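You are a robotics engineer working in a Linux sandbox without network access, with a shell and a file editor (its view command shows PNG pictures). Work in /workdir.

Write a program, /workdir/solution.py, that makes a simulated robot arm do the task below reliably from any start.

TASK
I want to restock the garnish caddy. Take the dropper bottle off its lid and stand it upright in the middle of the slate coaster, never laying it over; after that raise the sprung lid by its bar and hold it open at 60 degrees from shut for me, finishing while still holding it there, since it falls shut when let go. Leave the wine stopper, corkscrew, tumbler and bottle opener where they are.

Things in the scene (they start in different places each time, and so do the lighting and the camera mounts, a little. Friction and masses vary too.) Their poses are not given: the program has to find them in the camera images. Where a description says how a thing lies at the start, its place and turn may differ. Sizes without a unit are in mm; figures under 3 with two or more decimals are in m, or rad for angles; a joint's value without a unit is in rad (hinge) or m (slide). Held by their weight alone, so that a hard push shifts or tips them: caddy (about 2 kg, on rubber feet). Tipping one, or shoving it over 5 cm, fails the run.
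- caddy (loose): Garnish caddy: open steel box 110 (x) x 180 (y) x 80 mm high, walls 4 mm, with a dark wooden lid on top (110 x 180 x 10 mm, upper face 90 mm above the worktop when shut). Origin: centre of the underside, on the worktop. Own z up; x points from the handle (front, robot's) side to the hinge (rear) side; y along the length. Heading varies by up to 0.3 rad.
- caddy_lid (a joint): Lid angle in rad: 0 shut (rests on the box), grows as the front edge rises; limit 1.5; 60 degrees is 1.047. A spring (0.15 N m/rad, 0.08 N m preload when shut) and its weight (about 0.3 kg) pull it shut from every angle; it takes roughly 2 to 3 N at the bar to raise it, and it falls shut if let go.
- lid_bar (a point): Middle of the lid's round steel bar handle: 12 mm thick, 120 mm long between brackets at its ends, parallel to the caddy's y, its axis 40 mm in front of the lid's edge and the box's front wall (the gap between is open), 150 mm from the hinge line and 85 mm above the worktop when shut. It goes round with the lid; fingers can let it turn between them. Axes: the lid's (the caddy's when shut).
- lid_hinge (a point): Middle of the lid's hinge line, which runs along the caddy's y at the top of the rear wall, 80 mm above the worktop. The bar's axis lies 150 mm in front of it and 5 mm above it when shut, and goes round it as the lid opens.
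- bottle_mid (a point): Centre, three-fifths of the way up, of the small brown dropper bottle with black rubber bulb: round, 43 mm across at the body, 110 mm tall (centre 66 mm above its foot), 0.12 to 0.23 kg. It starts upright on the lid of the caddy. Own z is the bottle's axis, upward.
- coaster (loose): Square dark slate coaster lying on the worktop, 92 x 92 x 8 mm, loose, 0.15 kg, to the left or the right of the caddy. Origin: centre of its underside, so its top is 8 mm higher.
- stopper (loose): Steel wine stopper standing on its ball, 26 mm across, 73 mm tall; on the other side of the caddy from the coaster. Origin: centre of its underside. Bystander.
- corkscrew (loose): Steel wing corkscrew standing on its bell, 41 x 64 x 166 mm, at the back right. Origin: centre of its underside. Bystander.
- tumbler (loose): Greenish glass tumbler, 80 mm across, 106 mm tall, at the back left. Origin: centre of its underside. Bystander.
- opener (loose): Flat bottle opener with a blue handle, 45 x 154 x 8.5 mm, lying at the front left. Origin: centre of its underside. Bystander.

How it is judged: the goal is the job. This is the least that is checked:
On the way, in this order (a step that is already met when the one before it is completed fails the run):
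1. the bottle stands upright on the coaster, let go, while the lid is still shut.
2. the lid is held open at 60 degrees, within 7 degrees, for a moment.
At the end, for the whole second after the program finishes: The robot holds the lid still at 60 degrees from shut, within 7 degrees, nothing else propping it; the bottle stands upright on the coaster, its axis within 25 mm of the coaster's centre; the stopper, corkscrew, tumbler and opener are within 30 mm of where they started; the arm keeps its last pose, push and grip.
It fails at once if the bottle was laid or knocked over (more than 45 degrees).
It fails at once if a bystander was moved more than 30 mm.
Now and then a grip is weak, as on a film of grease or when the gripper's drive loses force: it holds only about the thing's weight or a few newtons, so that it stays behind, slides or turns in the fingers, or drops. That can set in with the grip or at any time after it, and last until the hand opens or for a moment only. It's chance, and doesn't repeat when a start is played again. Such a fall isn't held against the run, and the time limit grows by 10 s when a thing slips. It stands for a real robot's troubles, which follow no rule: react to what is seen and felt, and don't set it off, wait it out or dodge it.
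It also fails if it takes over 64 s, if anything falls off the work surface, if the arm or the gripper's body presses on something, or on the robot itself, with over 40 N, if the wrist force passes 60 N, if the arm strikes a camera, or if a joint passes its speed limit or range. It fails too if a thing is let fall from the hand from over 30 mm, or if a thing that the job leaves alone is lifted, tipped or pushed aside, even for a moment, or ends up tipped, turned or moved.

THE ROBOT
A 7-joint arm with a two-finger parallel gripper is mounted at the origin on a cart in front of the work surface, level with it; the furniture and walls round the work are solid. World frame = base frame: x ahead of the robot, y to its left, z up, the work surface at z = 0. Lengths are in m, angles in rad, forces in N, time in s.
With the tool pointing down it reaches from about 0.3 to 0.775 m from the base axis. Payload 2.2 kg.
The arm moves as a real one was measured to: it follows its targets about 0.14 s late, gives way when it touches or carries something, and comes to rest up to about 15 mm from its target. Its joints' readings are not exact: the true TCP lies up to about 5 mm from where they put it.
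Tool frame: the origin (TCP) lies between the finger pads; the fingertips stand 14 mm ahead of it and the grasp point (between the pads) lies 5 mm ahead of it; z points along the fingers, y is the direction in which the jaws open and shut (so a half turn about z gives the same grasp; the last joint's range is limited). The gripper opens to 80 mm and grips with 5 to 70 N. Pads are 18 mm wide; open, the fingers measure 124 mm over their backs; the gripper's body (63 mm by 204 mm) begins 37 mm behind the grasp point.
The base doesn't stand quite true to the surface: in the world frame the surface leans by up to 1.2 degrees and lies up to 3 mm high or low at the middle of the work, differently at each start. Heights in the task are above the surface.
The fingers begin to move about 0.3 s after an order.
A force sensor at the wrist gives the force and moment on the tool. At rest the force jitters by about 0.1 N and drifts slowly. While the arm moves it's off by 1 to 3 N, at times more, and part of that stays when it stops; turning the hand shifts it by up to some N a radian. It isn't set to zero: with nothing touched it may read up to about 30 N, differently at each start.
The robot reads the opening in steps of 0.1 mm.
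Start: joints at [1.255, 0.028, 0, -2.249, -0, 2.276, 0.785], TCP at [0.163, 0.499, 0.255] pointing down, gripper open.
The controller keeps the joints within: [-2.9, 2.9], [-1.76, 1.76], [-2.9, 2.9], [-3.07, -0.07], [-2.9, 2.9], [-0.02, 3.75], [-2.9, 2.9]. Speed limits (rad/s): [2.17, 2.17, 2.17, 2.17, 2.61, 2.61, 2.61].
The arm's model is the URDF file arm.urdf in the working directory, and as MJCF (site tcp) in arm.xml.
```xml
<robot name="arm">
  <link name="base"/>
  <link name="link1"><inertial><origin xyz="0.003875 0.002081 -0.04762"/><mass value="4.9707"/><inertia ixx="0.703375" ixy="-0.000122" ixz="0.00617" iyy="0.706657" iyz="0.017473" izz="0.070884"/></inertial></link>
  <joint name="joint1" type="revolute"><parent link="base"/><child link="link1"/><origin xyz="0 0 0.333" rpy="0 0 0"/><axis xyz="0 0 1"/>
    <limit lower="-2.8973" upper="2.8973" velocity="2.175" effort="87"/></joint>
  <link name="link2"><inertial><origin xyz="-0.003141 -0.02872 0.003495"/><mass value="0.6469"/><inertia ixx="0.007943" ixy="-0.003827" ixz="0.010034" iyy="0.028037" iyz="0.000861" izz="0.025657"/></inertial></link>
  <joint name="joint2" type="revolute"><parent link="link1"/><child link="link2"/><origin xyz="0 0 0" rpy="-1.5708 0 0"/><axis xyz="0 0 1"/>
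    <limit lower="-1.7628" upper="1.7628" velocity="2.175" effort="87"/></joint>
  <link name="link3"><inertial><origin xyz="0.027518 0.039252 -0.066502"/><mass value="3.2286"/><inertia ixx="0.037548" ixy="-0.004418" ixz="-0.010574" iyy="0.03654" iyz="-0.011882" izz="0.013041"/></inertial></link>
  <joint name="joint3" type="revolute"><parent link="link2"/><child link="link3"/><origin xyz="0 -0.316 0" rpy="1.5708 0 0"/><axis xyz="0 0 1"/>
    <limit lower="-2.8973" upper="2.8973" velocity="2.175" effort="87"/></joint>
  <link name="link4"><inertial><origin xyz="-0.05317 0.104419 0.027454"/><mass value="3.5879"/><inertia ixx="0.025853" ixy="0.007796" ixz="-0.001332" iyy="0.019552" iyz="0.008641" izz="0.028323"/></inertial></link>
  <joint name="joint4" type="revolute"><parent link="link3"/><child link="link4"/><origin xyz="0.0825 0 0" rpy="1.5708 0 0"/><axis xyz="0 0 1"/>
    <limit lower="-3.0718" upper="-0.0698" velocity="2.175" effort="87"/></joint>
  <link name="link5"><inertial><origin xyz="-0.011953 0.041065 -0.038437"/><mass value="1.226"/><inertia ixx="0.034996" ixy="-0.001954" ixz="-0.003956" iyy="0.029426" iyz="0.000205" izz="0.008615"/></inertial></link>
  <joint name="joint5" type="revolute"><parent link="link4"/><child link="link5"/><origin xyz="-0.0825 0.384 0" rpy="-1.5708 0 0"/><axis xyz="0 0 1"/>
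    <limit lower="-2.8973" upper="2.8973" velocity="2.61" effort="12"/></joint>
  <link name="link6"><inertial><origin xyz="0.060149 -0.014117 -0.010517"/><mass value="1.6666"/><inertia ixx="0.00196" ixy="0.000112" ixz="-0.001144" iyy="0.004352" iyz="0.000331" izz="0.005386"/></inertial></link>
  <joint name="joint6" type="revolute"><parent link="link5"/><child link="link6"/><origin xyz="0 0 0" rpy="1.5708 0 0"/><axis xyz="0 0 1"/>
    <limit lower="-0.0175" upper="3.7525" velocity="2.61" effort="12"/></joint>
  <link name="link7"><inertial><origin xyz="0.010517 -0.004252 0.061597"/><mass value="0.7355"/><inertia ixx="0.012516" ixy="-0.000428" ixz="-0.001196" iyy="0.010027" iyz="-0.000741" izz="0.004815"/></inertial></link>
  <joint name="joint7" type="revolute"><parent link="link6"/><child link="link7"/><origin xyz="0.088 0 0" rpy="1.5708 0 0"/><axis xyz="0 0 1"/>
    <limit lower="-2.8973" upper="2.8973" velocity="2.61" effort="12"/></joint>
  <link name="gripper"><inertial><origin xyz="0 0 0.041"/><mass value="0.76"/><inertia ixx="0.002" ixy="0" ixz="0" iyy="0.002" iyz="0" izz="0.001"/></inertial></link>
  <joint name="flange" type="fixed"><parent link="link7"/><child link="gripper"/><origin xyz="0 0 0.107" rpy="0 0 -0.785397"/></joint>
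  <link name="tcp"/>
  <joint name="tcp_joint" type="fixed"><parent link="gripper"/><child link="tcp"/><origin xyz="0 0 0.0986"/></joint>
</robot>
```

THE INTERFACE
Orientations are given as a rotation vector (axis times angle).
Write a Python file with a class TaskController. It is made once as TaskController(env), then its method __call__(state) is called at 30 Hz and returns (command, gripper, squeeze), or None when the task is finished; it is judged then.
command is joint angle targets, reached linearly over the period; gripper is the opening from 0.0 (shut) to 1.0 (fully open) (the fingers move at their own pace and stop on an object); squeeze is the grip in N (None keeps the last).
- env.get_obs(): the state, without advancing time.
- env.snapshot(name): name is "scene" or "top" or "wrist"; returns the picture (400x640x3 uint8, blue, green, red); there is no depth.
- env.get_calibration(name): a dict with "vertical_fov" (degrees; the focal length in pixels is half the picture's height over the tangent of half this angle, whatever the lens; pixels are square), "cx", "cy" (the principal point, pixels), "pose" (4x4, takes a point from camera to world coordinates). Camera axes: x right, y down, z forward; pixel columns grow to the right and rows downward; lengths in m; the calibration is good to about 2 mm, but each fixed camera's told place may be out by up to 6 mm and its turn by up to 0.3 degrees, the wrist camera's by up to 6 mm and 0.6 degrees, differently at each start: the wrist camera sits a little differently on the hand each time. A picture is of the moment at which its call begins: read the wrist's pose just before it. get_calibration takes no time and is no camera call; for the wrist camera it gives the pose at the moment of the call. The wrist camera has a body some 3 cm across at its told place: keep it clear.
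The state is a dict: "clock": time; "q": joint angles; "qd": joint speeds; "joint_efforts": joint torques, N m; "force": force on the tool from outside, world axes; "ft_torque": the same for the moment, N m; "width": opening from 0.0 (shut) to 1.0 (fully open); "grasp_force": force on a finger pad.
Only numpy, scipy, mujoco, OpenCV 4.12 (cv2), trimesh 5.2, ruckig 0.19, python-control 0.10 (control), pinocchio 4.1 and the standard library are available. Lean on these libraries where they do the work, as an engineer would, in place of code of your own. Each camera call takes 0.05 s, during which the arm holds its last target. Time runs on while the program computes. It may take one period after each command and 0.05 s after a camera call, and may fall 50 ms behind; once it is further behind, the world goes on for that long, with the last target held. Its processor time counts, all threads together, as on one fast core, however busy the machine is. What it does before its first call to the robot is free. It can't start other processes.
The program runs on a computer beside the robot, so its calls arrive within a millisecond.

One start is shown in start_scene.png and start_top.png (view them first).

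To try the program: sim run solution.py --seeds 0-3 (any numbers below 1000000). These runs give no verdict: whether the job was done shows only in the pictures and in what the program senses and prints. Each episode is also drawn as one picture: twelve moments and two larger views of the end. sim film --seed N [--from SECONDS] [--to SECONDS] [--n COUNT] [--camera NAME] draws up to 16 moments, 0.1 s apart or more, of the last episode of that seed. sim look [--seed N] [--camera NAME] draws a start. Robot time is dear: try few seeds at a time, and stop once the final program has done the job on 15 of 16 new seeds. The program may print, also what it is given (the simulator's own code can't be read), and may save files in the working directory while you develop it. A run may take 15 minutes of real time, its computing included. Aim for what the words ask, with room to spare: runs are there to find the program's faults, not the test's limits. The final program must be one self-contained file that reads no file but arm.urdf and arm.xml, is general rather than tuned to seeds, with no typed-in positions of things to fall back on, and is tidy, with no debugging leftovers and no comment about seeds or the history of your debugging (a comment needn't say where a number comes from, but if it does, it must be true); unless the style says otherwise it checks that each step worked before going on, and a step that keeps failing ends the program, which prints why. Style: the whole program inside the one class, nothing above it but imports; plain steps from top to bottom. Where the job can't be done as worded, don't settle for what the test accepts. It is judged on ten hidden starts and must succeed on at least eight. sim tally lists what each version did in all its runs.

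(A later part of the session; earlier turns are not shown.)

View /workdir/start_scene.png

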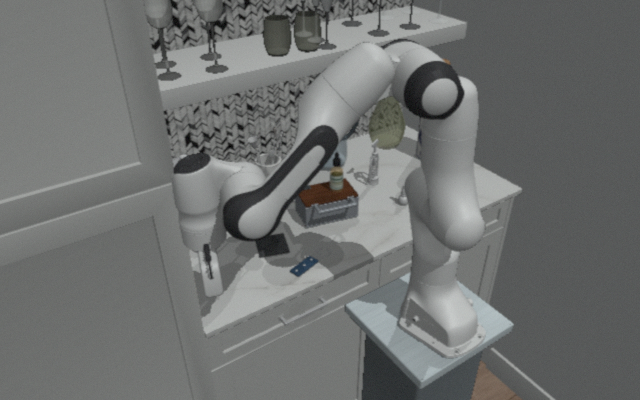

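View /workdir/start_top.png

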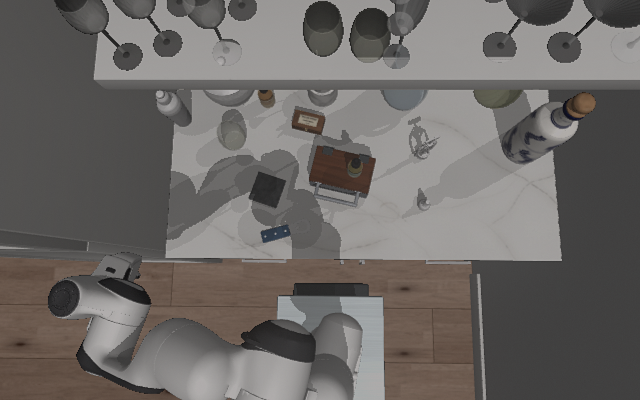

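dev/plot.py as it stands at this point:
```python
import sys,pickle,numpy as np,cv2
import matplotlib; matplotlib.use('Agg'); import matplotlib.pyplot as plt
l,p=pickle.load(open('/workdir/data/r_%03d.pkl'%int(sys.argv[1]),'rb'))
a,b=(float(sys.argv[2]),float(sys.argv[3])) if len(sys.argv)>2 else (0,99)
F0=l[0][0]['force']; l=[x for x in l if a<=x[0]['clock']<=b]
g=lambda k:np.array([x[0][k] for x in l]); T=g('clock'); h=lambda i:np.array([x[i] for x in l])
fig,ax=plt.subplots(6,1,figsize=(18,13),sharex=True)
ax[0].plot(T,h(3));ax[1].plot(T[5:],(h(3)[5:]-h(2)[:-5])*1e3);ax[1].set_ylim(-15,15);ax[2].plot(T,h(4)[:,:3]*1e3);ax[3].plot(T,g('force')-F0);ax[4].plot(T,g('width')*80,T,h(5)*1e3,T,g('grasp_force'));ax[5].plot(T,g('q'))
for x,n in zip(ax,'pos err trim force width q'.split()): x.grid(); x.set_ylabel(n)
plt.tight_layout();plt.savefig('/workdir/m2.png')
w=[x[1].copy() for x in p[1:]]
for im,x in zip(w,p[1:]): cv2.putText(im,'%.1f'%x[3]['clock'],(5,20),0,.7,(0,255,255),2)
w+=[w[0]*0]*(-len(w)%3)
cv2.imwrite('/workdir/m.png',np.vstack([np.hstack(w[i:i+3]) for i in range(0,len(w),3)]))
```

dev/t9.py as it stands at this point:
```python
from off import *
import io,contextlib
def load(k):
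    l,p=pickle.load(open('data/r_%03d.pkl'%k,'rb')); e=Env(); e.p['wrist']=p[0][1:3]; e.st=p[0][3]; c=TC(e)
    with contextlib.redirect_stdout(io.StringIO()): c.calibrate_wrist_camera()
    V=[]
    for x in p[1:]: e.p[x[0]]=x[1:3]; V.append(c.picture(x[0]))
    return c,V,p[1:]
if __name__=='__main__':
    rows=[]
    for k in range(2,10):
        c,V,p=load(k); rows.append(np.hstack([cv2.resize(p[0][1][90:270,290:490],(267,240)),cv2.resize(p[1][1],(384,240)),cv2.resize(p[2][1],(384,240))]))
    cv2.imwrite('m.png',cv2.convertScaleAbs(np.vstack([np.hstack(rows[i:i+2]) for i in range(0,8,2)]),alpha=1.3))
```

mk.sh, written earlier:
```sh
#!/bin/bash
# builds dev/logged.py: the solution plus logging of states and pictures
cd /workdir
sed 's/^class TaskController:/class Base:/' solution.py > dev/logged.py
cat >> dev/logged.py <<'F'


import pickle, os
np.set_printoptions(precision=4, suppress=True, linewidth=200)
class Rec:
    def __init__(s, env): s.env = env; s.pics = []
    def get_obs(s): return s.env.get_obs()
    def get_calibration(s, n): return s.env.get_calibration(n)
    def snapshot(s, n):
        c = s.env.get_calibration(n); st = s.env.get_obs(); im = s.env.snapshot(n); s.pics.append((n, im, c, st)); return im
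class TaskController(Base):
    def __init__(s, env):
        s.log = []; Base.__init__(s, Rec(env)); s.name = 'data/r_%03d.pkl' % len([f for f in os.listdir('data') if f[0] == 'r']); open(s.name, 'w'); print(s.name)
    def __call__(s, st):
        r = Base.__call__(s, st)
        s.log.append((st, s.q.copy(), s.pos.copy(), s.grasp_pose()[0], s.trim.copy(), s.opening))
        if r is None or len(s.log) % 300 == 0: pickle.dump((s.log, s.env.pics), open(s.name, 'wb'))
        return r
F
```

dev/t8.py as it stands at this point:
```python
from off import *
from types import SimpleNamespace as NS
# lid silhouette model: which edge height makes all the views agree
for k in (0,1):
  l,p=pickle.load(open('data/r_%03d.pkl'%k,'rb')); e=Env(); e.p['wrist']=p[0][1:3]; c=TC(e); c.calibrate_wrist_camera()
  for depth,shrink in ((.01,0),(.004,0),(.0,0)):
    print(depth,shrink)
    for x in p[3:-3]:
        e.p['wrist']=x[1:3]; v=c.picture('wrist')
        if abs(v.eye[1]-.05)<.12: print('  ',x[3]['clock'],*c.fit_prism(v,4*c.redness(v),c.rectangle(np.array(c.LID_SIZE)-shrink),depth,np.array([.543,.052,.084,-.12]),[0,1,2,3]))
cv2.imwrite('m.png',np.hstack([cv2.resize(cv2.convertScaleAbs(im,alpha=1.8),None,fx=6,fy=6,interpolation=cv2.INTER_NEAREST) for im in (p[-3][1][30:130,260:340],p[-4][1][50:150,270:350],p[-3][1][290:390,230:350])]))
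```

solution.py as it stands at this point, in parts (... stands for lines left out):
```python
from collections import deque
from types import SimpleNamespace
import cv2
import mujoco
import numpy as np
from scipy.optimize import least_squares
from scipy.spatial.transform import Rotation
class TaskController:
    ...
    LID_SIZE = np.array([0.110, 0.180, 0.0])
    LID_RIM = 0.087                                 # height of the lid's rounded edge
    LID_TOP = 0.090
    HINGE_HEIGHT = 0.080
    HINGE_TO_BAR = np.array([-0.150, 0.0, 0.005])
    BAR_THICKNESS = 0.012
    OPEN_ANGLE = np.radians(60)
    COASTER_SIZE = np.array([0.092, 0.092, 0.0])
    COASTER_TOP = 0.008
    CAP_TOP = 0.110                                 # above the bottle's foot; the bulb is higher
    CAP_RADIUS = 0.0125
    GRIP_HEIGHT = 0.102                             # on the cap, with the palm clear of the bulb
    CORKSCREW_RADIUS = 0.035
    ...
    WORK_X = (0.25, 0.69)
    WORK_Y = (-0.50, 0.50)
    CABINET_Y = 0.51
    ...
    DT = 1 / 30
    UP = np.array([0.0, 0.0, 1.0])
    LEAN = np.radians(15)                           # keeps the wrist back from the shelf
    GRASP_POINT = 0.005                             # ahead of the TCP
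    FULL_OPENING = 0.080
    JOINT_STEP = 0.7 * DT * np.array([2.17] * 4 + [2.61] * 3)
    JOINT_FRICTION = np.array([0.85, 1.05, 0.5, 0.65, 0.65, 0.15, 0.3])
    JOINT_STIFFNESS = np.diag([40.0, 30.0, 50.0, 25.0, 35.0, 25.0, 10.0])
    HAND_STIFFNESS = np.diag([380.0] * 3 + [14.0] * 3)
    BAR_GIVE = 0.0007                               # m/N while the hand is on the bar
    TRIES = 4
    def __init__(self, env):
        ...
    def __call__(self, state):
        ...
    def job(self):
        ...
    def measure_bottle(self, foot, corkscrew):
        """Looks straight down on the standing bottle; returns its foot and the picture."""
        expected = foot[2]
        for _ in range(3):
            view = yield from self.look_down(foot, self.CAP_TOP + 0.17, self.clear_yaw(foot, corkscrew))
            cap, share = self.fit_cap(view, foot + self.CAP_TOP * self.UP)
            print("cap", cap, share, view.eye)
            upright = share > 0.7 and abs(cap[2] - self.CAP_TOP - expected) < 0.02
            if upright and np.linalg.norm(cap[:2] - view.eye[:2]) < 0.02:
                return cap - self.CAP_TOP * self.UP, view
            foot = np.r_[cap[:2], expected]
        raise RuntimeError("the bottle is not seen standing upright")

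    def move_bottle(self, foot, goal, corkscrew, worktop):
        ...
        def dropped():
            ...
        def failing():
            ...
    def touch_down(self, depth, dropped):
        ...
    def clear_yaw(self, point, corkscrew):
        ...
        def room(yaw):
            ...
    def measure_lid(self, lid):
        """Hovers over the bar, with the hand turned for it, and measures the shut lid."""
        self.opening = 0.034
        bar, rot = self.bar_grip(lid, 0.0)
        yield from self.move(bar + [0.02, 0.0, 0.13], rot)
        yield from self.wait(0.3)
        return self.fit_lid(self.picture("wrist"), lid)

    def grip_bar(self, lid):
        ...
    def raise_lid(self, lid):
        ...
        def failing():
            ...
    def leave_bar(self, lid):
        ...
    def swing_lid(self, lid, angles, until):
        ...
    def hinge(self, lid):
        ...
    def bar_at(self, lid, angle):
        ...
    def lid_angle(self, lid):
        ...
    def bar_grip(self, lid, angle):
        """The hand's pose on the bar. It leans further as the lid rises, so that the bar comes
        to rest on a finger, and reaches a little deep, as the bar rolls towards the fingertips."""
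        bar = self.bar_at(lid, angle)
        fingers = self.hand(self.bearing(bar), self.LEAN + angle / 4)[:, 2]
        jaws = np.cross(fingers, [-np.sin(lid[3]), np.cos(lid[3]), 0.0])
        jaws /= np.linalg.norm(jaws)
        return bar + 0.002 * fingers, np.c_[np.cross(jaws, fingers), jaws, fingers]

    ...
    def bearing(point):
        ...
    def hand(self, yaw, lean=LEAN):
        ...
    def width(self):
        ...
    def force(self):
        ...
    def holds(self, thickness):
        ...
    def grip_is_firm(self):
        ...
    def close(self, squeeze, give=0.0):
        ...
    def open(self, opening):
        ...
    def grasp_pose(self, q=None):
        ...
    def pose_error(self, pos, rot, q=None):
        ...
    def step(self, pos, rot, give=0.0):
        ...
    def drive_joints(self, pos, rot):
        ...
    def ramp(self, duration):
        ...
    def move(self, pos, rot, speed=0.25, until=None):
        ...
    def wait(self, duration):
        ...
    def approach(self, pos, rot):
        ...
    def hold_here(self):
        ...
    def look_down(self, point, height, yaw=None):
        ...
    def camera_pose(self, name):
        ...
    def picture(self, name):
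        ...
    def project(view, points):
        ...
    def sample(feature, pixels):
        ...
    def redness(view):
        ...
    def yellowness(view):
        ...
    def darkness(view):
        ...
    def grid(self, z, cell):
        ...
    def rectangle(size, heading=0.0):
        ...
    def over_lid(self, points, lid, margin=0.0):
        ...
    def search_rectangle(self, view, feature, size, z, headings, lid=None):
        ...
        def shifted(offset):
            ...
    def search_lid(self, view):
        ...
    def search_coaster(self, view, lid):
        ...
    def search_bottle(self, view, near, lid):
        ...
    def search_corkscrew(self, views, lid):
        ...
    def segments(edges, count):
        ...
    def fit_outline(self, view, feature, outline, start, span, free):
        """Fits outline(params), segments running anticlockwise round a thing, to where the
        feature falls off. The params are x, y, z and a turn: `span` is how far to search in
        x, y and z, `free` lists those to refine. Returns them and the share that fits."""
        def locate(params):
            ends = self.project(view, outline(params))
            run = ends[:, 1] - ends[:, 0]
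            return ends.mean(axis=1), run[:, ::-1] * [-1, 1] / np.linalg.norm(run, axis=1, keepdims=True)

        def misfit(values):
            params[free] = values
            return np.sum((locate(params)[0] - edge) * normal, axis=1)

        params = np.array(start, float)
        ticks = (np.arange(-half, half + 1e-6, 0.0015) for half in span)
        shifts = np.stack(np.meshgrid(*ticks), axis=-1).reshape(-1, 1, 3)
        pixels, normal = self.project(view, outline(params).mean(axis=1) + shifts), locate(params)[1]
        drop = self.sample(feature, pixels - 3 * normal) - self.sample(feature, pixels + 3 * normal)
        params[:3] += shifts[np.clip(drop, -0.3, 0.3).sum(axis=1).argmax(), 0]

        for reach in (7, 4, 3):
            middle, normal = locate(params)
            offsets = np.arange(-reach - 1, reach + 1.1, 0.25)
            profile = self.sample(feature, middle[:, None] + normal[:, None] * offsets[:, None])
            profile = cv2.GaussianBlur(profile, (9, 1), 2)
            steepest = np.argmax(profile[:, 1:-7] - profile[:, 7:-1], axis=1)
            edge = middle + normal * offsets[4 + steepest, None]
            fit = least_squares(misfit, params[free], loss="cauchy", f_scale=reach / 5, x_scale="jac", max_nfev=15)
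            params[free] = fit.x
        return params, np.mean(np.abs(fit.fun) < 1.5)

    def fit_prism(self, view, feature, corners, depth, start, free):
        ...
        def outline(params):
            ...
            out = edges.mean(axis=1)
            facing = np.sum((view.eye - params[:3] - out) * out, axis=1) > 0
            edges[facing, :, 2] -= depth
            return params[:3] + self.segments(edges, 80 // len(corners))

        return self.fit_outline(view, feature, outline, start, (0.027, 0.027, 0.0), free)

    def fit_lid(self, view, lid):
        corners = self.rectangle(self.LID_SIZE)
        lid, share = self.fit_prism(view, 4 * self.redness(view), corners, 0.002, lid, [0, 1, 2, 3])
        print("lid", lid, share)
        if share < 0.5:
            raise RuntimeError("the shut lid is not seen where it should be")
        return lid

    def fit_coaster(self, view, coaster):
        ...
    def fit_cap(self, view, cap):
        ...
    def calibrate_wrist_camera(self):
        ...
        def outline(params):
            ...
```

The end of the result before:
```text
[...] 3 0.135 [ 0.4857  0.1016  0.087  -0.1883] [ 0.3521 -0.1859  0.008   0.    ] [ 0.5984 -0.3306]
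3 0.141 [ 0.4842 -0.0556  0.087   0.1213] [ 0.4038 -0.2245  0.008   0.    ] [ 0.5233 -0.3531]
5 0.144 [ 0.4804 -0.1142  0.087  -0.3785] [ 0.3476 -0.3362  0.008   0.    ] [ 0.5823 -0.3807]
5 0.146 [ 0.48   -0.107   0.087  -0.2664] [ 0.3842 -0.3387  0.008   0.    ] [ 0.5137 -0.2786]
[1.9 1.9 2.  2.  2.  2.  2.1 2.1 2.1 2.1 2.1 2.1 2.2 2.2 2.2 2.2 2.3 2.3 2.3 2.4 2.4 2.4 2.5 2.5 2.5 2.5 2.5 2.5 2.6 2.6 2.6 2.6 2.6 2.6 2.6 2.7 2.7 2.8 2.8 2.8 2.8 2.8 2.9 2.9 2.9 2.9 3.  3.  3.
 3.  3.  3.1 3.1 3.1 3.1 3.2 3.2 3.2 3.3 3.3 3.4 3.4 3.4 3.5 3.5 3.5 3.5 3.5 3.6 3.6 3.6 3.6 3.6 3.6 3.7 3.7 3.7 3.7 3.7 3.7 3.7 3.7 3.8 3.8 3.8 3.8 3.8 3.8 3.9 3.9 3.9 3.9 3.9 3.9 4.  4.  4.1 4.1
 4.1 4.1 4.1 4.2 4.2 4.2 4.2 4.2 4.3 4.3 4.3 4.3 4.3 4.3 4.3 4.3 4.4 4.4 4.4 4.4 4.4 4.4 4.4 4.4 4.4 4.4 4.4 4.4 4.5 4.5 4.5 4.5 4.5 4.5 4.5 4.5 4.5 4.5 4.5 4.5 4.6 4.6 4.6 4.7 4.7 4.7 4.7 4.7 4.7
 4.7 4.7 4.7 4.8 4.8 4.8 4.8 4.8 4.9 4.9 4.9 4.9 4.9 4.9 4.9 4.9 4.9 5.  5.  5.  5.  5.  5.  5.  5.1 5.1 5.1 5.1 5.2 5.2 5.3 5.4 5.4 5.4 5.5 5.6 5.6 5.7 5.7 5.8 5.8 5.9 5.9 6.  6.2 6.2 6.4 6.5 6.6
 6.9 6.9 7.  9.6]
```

```bash
cd /workdir; dev/mk.sh; cp dev/logged.py dev/droptest.py; cat >> dev/droptest.py <<'E'

Logged = TaskController
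class TaskController(Logged):
    t1 = t2 = g = None
    def __call__(s, st):
        r = Logged.__call__(s, st)
        if r is None: return r
        t = st['clock']
        if s.g is None and s.squeeze == 30 and st['grasp_force'] > 20: s.g = s.pos.copy()
        if s.t1 is None and s.g is not None and np.linalg.norm((s.pos - s.g)[:2]) > 0.035: s.t1 = t; print('TEST open', t)
        if s.t2 is None and s.squeeze == 15 and st['grasp_force'] > 10 and s.pos[2] > 0.10: s.t2 = t; print('TEST open', t)
        if s.t1 and t < s.t1 + 0.25 or s.t2 and t < s.t2 + 0.25: return r[0], 0.45, r[2]
        return r
E
sim run dev/droptest.py --seeds 34,16
```

```text
seed 34: ran (44.33 s)
  peaks (forces smoothed over 0.04 s; joint_speed as a share of its limit): {'wrist_N': 14.11, 'joint_speed': 0.68}
  printed:
    data/r_015.pkl
    mount [ 4.0044  2.0326 -0.4374] 0.0023201394308846922 1.0
    lid [0.5226 0.1562 0.085  0.1492] 0.9375
    coaster [ 0.4956 -0.3728  0.006   0.4807] 1.0
    bottle [0.514 0.19  0.088] 0.02162671
    cork [ 0.585 -0.285] 0.2248505
    cap [0.5196 0.1964 0.1991] 1.0 [0.5154 0.1844 0.3675]
    grip 9.95 0.02415304347826087 29.995864033699036 [-0.0003 -0.0001 -0.0003  0.      0.0001 -0.    ]
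    TEST open 10.8167
    down 11.5833 False [0.0171 0.4316 0.1283]
    The grip on the bottle failed; looking for it again.
    bottle [0.511 0.067 0.088] 0.015066028
    cap [0.5118 0.0747 0.1981] 1.0 [0.5106 0.0667 0.3685]
    grip 17.65 0.02415304347826087 29.995124638080597 [-0.0004 -0.0001 -0.0002 -0.      0.0001 -0.0001]
    down 22.05 True [ 0.0003  0.0003 -0.0009]
    cap [ 0.4958 -0.3724  0.1154] 1.0 [ 0.4966 -0.3709  0.2861]
    coaster [ 0.4966 -0.3727  0.0054  0.4829] 1.0
    lid [0.5229 0.1572 0.0867 0.1493] 0.9125
    bar 31.7167 0.011464347826086956 [ 0.0788 -0.1357 -0.2147] [-0.0001 -0.0002  0.      0.0003  0.     -0.0004]
    TEST open 32.35
    The grip on the bar failed; taking it again.
    lid [0.5231 0.1573 0.0867 0.1502] 0.8625
    bar 38.7667 0.011464347826086956 [ 0.3111  0.021  -0.3599] [-0.     -0.0002  0.0001 -0.      0.0001  0.0001]
    end 42.9333 [-0.0035 -0.0013  0.0019] [-4.9428 -1.7759  2.796 ] 0.011464347826086956
    Done: the bottle stands on the coaster and the lid is held at 59 degrees.
seed 16: ran (15.38 s)
  peaks (forces smoothed over 0.04 s; joint_speed as a share of its limit): {'wrist_N': 4.7, 'joint_speed': 0.44}
  printed:
    data/r_014.pkl
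    mount [3.0732 0.5029 2.0553] 0.003420394548795509 1.0
    lid [ 0.5064 -0.1126  0.0905  0.086 ] 0.975
    coaster [0.4775 0.2895 0.0115 0.3121] 1.0
    bottle [ 0.511  -0.083   0.0935] 0.018160954
    cork [ 0.585 -0.32 ] 0.16277008
    cap [ 0.5172 -0.0748  0.2046] 1.0 [ 0.511  -0.0818  0.3739]
    grip 8.05 0.02415304347826087 30.00162363052368 [-0.0004  0.0001 -0.0002  0.0001  0.0001 -0.0001]
    TEST open 8.8167
    down 9.5833 False [ 0.0234 -0.2145  0.1285]
    The grip on the bottle failed; looking for it again.
    bottle [0.553  0.109  0.0035] 0.04579528
    cap [0.5541 0.1147 0.1147] 0.625 [0.5552 0.1092 0.2868]
    cap [0.554  0.1146 0.1312] 0.5375 [0.5534 0.1145 0.2847]
    cap [0.5534 0.1184 0.0993] 0.6375 [0.5535 0.1145 0.2844]
    Stopped: the bottle is not seen standing upright.
seed 16 drawn, picture: /workdir/pics/film_18_16.png
seed 34 drawn, picture: /workdir/pics/film_18_34.png
2 run
```

```bash
cd /workdir; python3 dev/plot.py 14 >/dev/null; cp m.png m3.png; python3 dev/plot.py 15 30 44; sim film --seed 16 --from 9.1 --to 10.6 --n 16 --camera wrist
```

View /workdir/m3.png

View /workdir/m2.png

```text
picture: /workdir/pics/part_0_16.png
```

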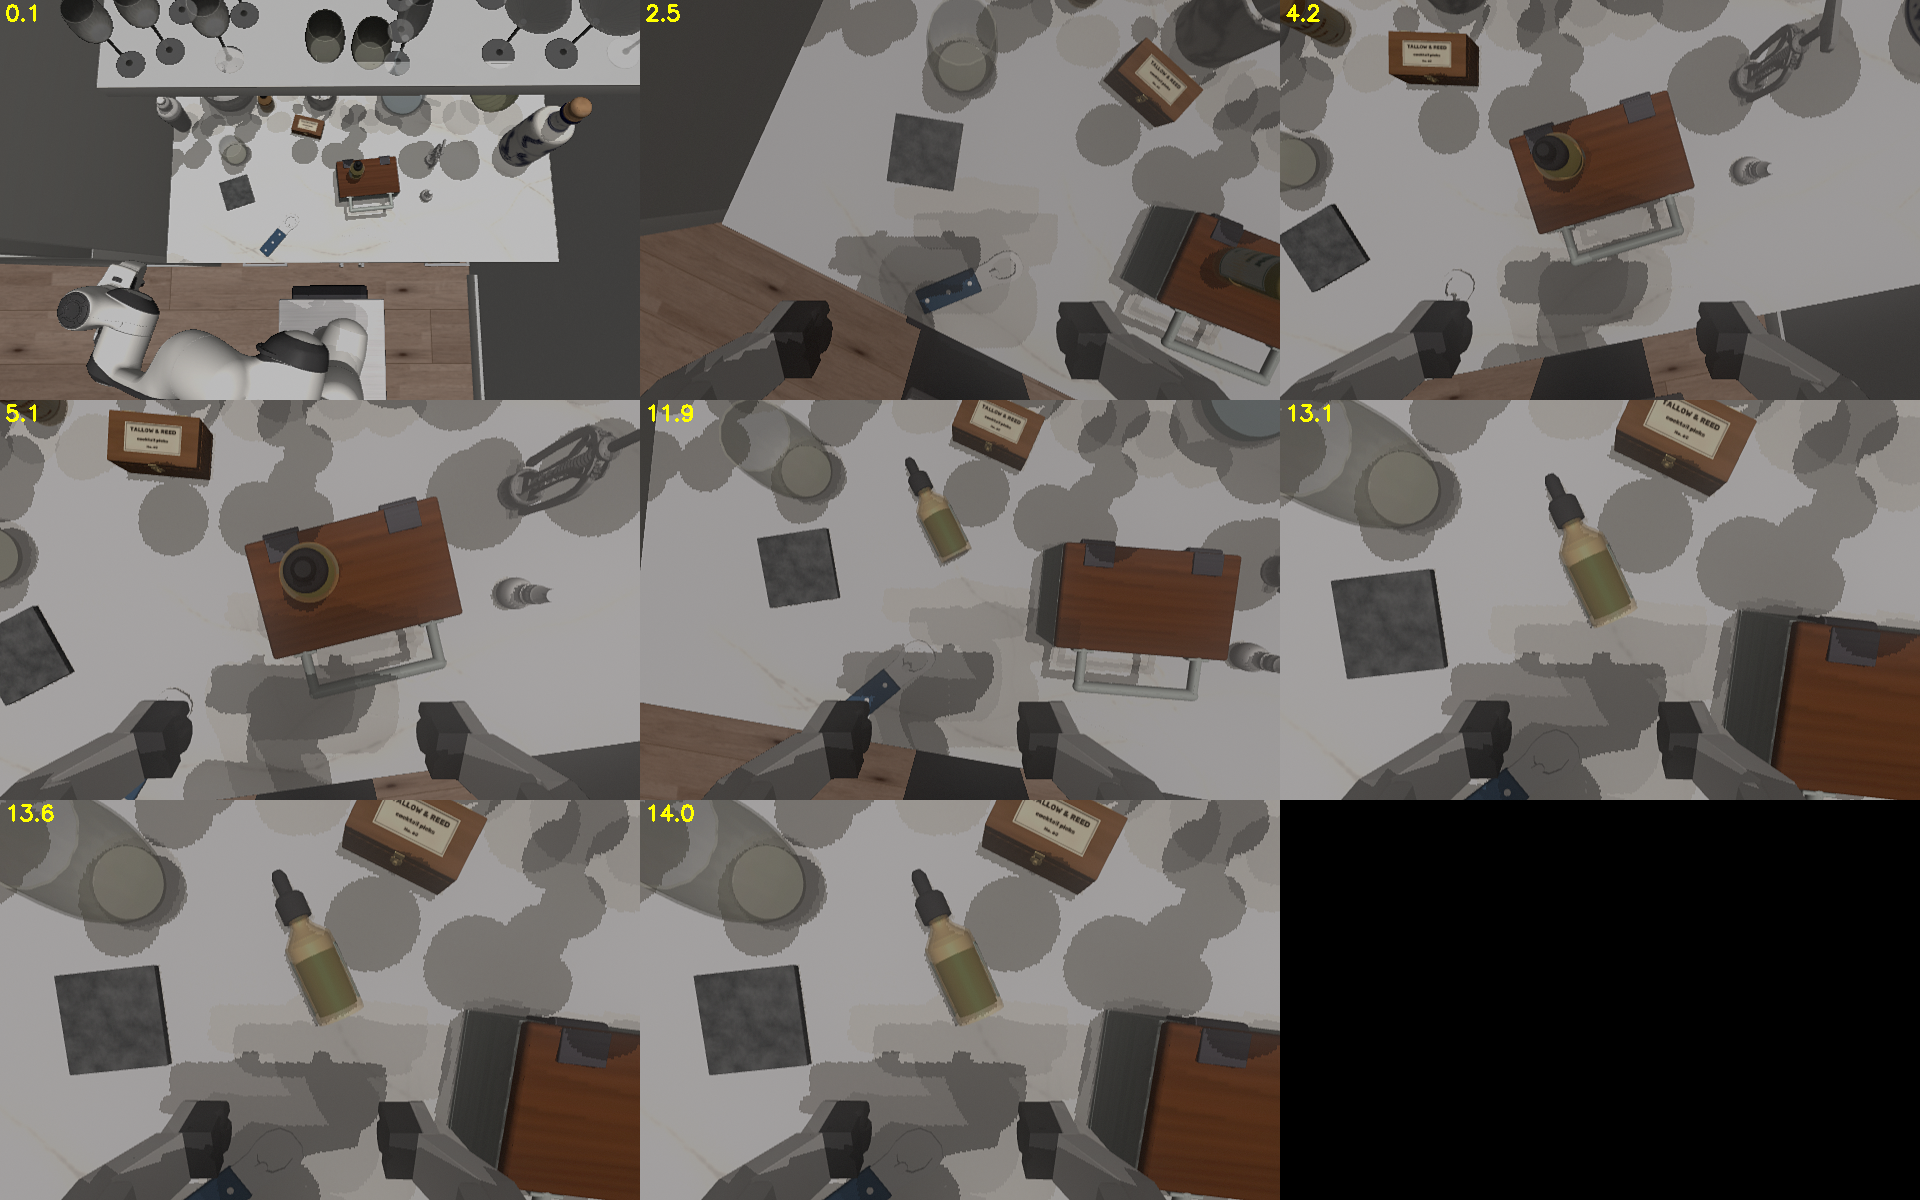

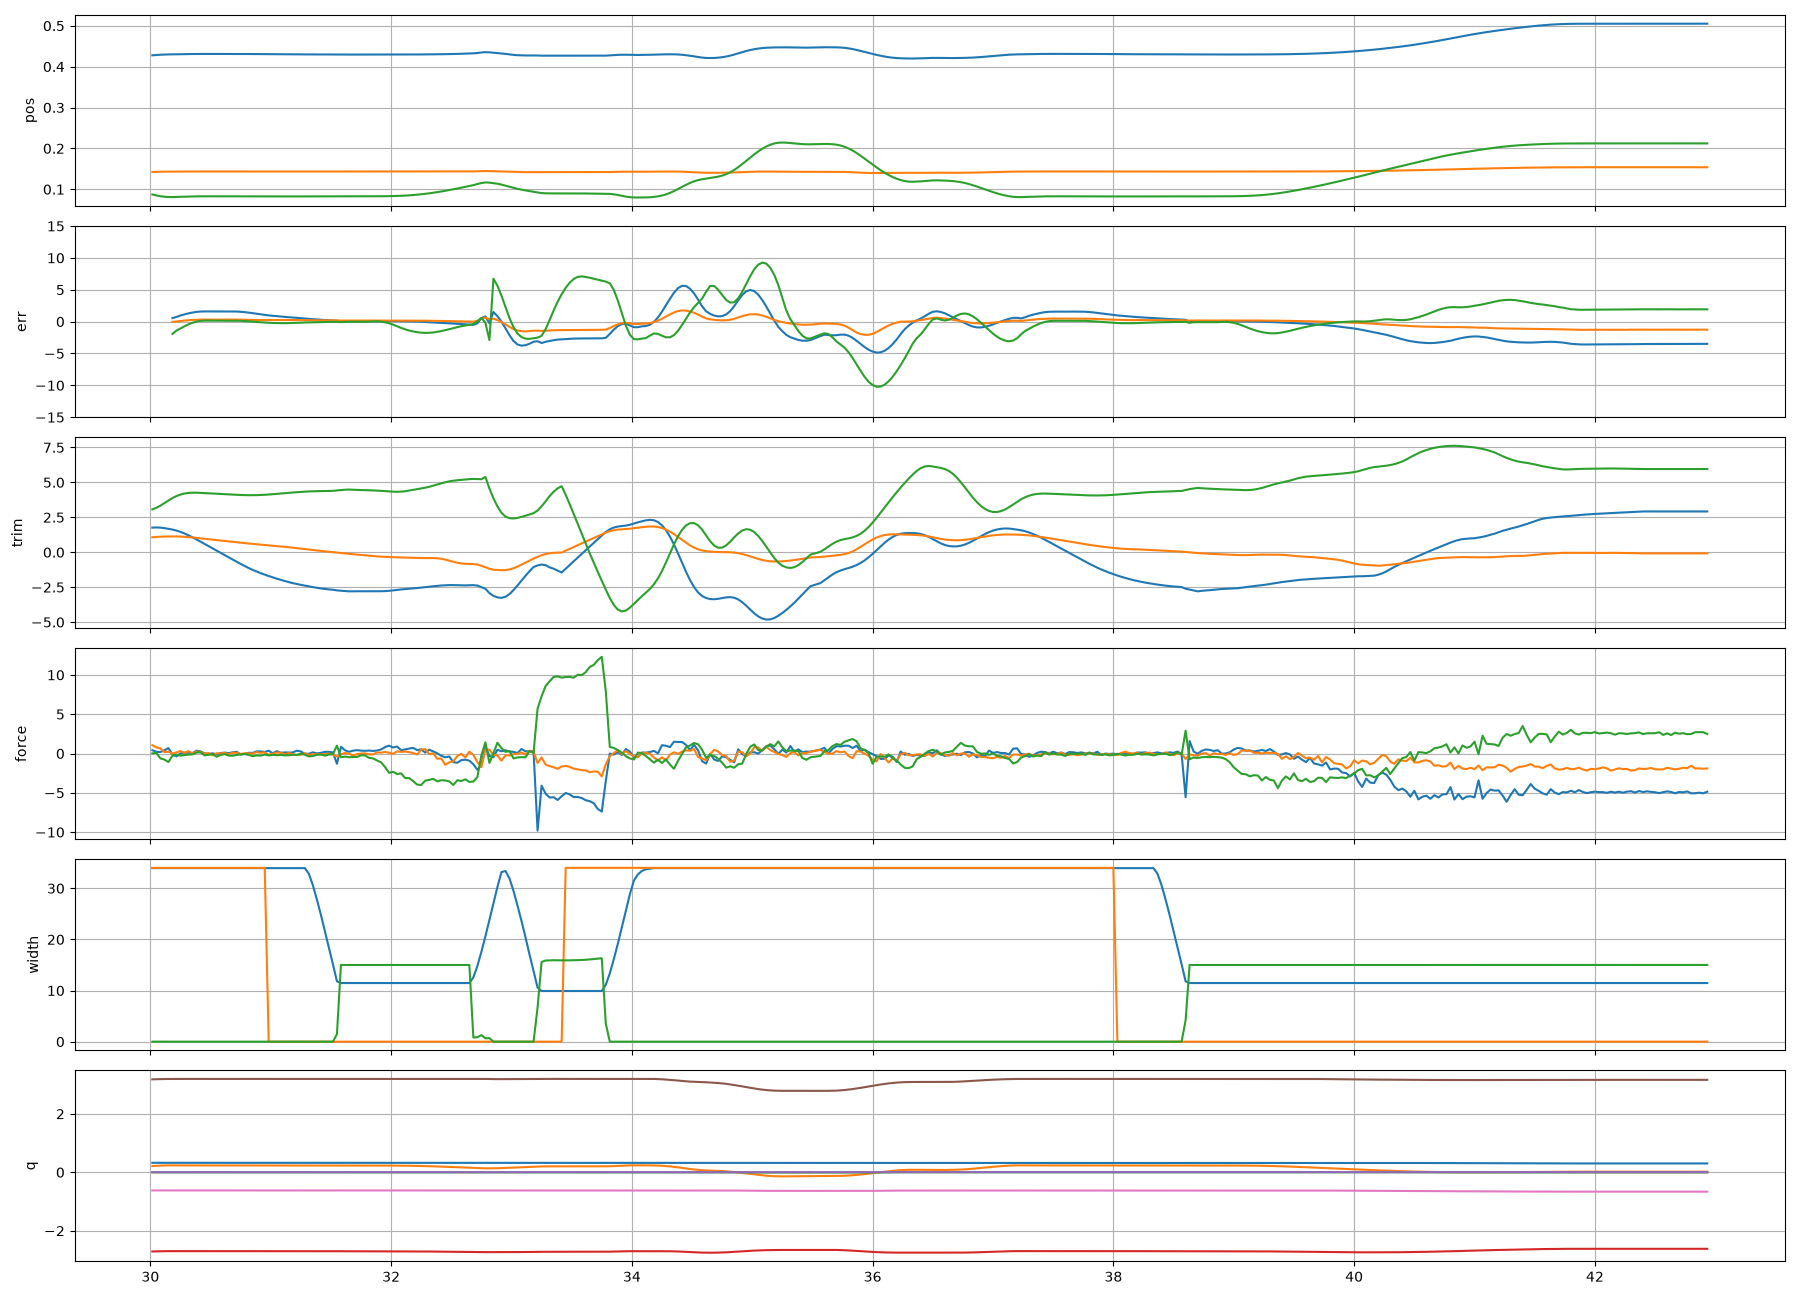

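```bash
cd /workdir/dev; cat > t11.py <<'E'
from t9 import *
out=[]
for k in (10,11,12,13,15,0,1):
    c,V,p=load(k); lid=c.search_lid(V[0]); print(k)
    for v,x in zip(V,p):
        if x[0]=='wrist' and np.linalg.norm(v.eye[:2]-lid[:2])<.135 and v.eye[2]>.28:
            l,sh=c.fit_prism(v,4*c.redness(v),c.rectangle(c.LID_SIZE),.002,lid,[0,1,2,3]); print('   ',round(x[3]['clock'],1),l,sh)
            if 18<x[3]['clock']+1 and abs(v.axes[0,0])>.5 and len(out)<6:
                im=cv2.resize(cv2.convertScaleAbs(x[1][40:340,220:520],alpha=1.5),None,fx=2,fy=2,interpolation=cv2.INTER_NEAREST)
                cv2.polylines(im,[((c.project(v,l[:3]+c.rectangle(c.LID_SIZE,l[3]))-[220,40]+.5)*2).round().astype('i4')],True,(0,255,0)); out.append(im)
out+=[out[0]*0]*(6-len(out))
cv2.imwrite('m.png',np.vstack([np.hstack(out[:3]),np.hstack(out[3:6])]))
E
python3 t11.py
```

View /workdir/m.png

```text
10
    2.9 [ 0.502   0.1097  0.0871 -0.4279] 0.925
    7.1 [ 0.5016  0.1103  0.0874 -0.4285] 0.95
    19.3 [ 0.5021  0.1109  0.0902 -0.4241] 0.7875
    26.8 [ 0.5189  0.1214  0.085  -0.401 ] 0.675
11
    3.4 [ 0.525  -0.084   0.0864  0.1854] 0.95
    6.2 [ 0.5248 -0.084   0.0868  0.1858] 1.0
    19.1 [ 0.5244 -0.0844  0.0865  0.1851] 0.7
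    26.7 [ 0.5297 -0.0673  0.087   0.1829] 0.6625
12
    4.4 [ 0.5709 -0.0071  0.0831  0.137 ] 0.95
    5.4 [ 0.571  -0.0071  0.0846  0.1349] 0.9875
    17.0 [ 0.5707 -0.0094  0.0831  0.1313] 0.8625
    24.4 [0.5915 0.0086 0.0833 0.1206] 0.55
13
    4.1 [ 0.5428  0.1647  0.0917 -0.0771] 0.95
    5.0 [ 0.5425  0.1649  0.0924 -0.0753] 0.9875
    16.2 [ 0.5418  0.1663  0.0922 -0.0732] 0.825
    23.1 [ 0.5531  0.1815  0.0866 -0.0714] 0.675
15
    2.7 [0.5226 0.1562 0.085  0.1492] 0.9375
    6.9 [0.5227 0.1565 0.0861 0.1487] 0.975
    13.9 [0.522  0.1571 0.085  0.1492] 0.8875
    14.7 [0.5218 0.1578 0.0849 0.1476] 0.9
    28.4 [0.5229 0.1572 0.0867 0.1493] 0.9
    35.5 [0.5231 0.1573 0.0867 0.1504] 0.85
    42.9 [0.5263 0.1729 0.0921 0.1503] 0.6375
0
    5.2 [ 0.5454  0.0519  0.0874 -0.1313] 0.9375
    6.4 [ 0.5455  0.0521  0.0881 -0.1316] 0.9
    12.8 [ 0.5455  0.0518  0.088  -0.1306] 0.9375
    26.4 [ 0.5461  0.0516  0.0883 -0.132 ] 0.8625
    35.6 [ 0.5802  0.0362  0.0858 -0.0719] 0.625
1
    4.1 [ 0.5398  0.0522  0.0851 -0.1093] 0.9375
    5.2 [ 0.5395  0.0524  0.0863 -0.1056] 0.9625
    18.7 [ 0.5401  0.051   0.0869 -0.1058] 0.8125
    26.1 [ 0.5402  0.051   0.0872 -0.1063] 0.8375
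    35.3 [ 0.5473  0.0639  0.0894 -0.1022] 0.6125
```

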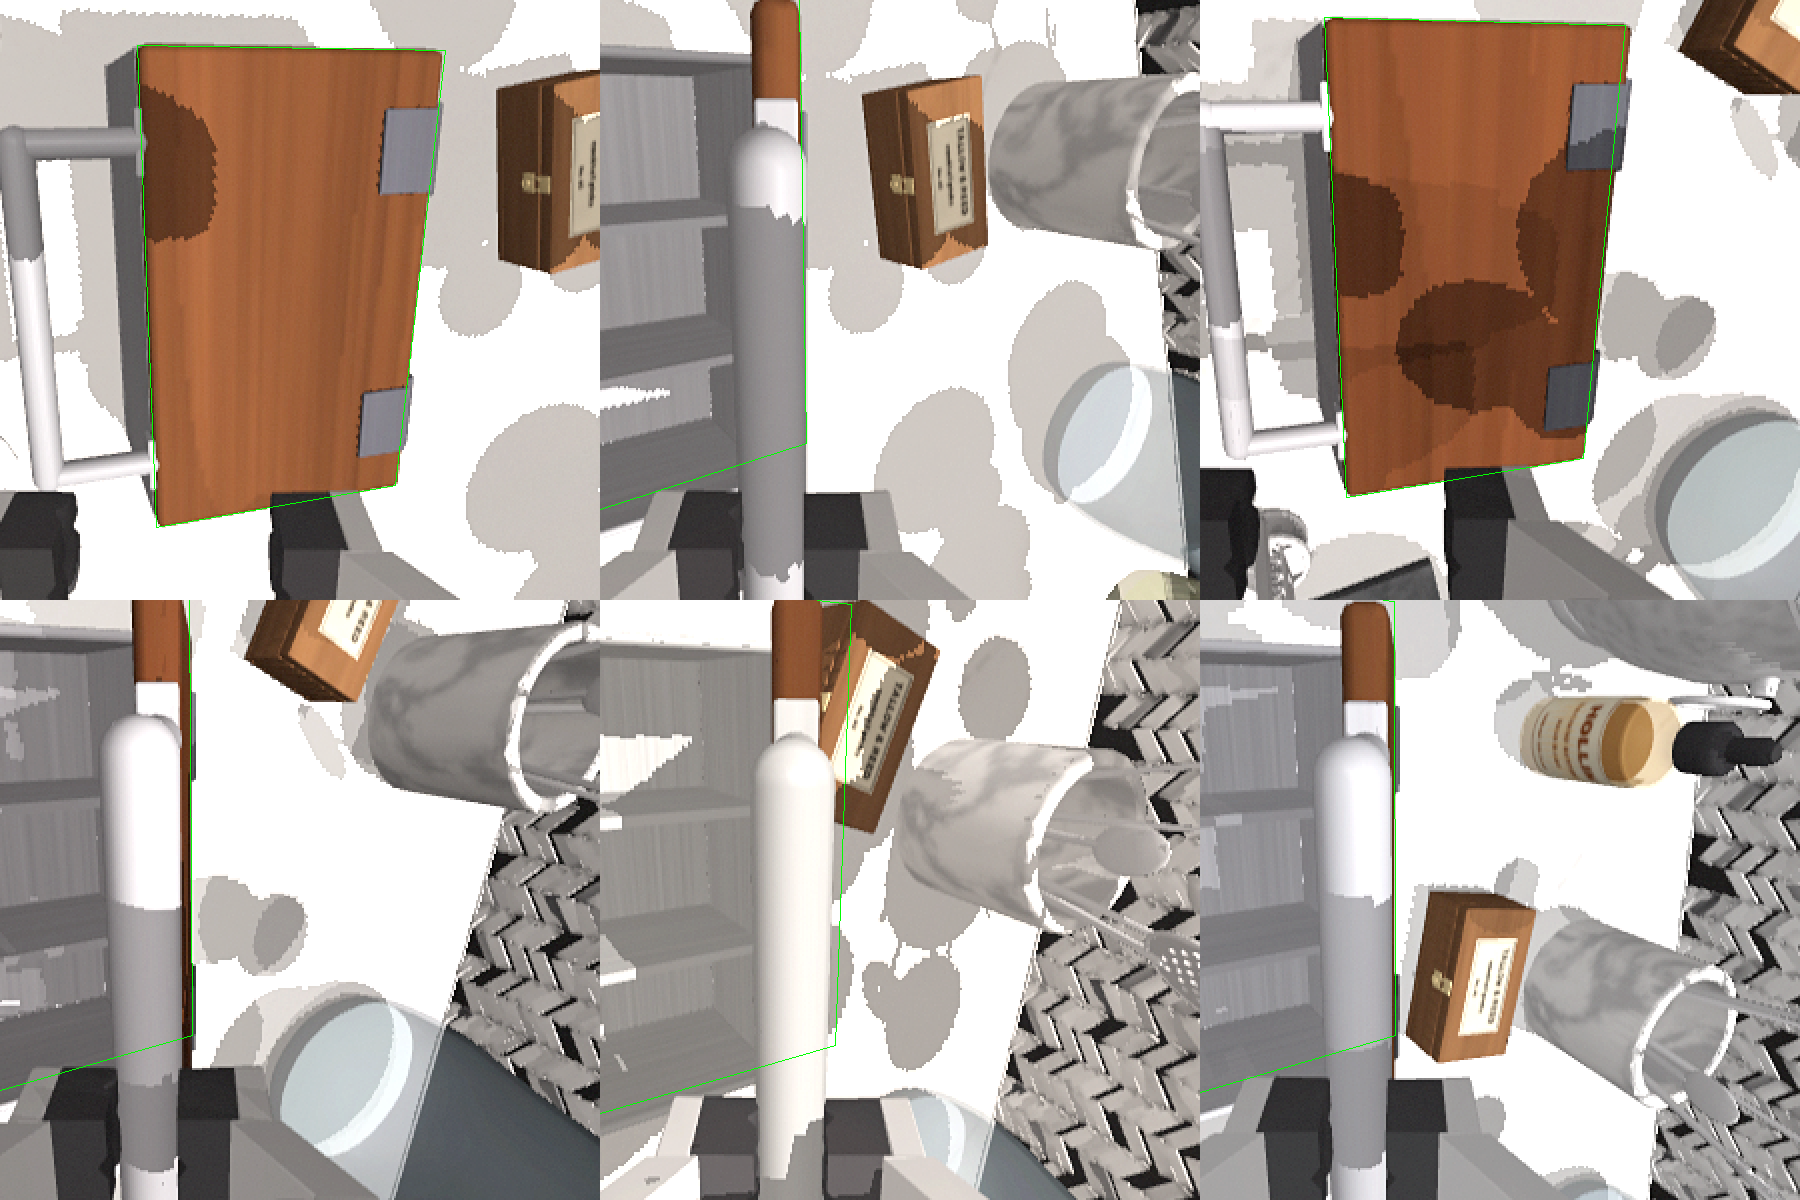

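```bash
cd /workdir; python3 - <<'E'
s=open('solution.py').read()
def rep(a,b):
    global s
    assert s.count(a)==1,(a,s.count(a)); s=s.replace(a,b)
rep('''            steepest = np.argmax(profile[:, 1:-7] - profile[:, 7:-1], axis=1)
            edge = middle + normal * offsets[4 + steepest, None]
''','''            drop = profile[:, 1:-7] - profile[:, 7:-1]
            edge = middle + normal * offsets[4 + drop.argmax(axis=1), None]
''')
rep("np.mean(np.abs(fit.fun) < 1.5)","np.mean((np.abs(fit.fun) < 2.0) & (drop.max(axis=1) > 0.1))")
rep('''    def fit_lid(self, view, lid):
        corners = self.rectangle(self.LID_SIZE)
        lid, share = self.fit_prism(view, 4 * self.redness(view), corners, 0.002, lid, [0, 1, 2, 3])
''','''    def fit_lid(self, view, lid, keep_height=False):
        corners, free = self.rectangle(self.LID_SIZE), [0, 1, 3] if keep_height else [0, 1, 2, 3]
        lid, share = self.fit_prism(view, 4 * self.redness(view), corners, 0.002, lid, free)
''')
rep('self.fit_lid(self.picture("wrist"), lid)','self.fit_lid(self.picture("wrist"), lid, keep_height=True)')
rep("bar + [0.02, 0.0, 0.13]","bar + [0.02, 0.0, 0.15]")
rep('''It leans further as the lid rises, so that the bar comes
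        to rest on a finger, and reaches a little deep, as the bar rolls towards the fingertips."""''','''It leans further as the lid rises, so that the bar comes
        to rest on a finger. It starts deep and draws back, as the bar rolls along that finger."""''')
rep("        return bar + 0.002 * fingers,","        depth = 0.004 - 0.007 * angle / self.OPEN_ANGLE\n        return bar + depth * fingers,")
rep("share > 0.7 and abs","share > 0.8 and abs")
open('solution.py','w').write(s)
E
cd dev; cat > t12.py <<'E'
from t9 import *
for k in map(int,sys.argv[1:]):
    l,_=pickle.load(open('data/r_%03d.pkl'%k,'rb'))
    c,V,p=load(k); e=Env(); e.p['wrist']=_[0][1:3]; e.st=_[0][3]; TC(e).calibrate_wrist_camera(); lid=c.search_lid(V[0]); co=c.search_coaster(V[0],lid); o=[];z=None
    for v,x in zip(V,p):
        if x[0]!='wrist': continue
        if np.linalg.norm(v.eye[:2]-lid[:2])<.135 and v.eye[2]>.28:
            l,sh=c.fit_prism(v,4*c.redness(v),c.rectangle(c.LID_SIZE),.002,lid,[0,1,2,3] if z is None else [0,1,3]); o.append('L%.0f:%.2f'%(x[3]['clock'],sh))
            if z is None: z=lid=l
        if np.linalg.norm(v.eye[:2]-co[:2])<.15 and v.eye[2]>.26: o.append('K%.0f:%.2f'%(x[3]['clock'],c.fit_prism(v,c.darkness(v),c.rectangle(c.COASTER_SIZE),.008,co,[0,1,3])[1]))
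        if v.eye[2]<.39: o.append('c%.0f:%.2f'%(x[3]['clock'],c.fit_cap(v,v.eye-[0,0,.16])[1]))
    print(k,*o)
E
python3 t12.py $(seq 0 15)
```

```text
mount [ 4.8138 -1.4493 -1.8006] 0.007277510528070951 1.0
0 K4:1.00 L5:0.90 L6:0.90 c6:1.00 L13:0.90 c13:1.00 K24:0.97 c24:1.00 L26:0.81 c26:0.44 L36:0.10 c36:0.41
mount [ 2.4563  3.6729 -0.2169] -0.00337491742135195 1.0
1 K3:1.00 L4:0.88 L5:0.90 c5:1.00 K16:1.00 c16:1.00 L19:0.75 c19:0.29 L26:0.80 c26:0.30 L35:0.28 c35:0.25
mount [ 2.912   3.4043 -0.5573] -0.0069640512197582044 1.0
2 L3:0.90 K5:1.00
mount [-3.8801  4.1845 -3.5402] -0.0051319206672757935 1.0
3 L3:0.90 K5:1.00
mount [-0.3972 -0.038   1.2467] 0.004709194337701901 1.0
4 L3:0.90 K5:1.00
mount [0.2849 3.4374 2.6492] 0.0020374339844002986 1.0
5 L4:0.93 K5:1.00
mount [-4.1834  3.0664 -3.5228] 0.002773015321681539 1.0
6 L3:0.90 K5:1.00
mount [-3.2139 -0.2782  2.6482] 0.0017895099270445116 1.0
7 L3:0.90 K4:1.00
mount [-0.2744 -0.6046  1.0187] -0.00406823354633115 1.0
8 L4:0.90 K5:0.86
mount [-0.2708 -0.5787  1.1451] -0.003846439269497589 1.0
9 L4:0.90 K5:1.00
mount [-1.4697 -0.5319  0.046 ] 0.0029604350916477644 0.984375
10 L3:0.90 K5:0.90 L7:0.90 c7:1.00 K16:0.74 c16:1.00 L19:0.66 c19:0.90 L27:0.09 c27:0.39
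mount [-3.8801  4.1845 -3.5402] -0.0051319206672757935 1.0
11 L3:0.90 K5:1.00 L6:0.90 c6:1.00 K15:1.00 c15:1.00 L19:0.79 c19:0.40 L27:0.28 c27:0.26
mount [ 0.0675 -3.4477 -0.6954] 0.004393844263321724 1.0
12 K3:0.84 L4:0.90 L5:0.90 c5:1.00 K14:0.94 c14:1.00 L17:0.80 c17:0.40 L24:0.06 c24:0.38
mount [-1.6741  2.1648 -3.6778] 0.0026081156832484134 1.0
13 K3:1.00 L4:0.90 L5:0.90 c5:1.00 K14:1.00 c14:1.00 L16:0.76 c16:0.55 L23:0.29 c23:0.50
mount [3.0732 0.5029 2.0553] 0.003420394548795509 1.0
14 K3:1.00 L4:0.90 L5:0.90 c5:1.00 c13:0.40 c14:0.46 c14:0.40
mount [ 4.0044  2.0326 -0.4374] 0.0023201394308846922 1.0
15 L3:0.90 K5:1.00 L7:0.90 c7:1.00 L14:0.81 L15:0.79 c15:1.00 K24:1.00 c24:1.00 L28:0.88 c28:0.40 L35:0.85 c35:0.29 L43:0.28 c43:0.45
```

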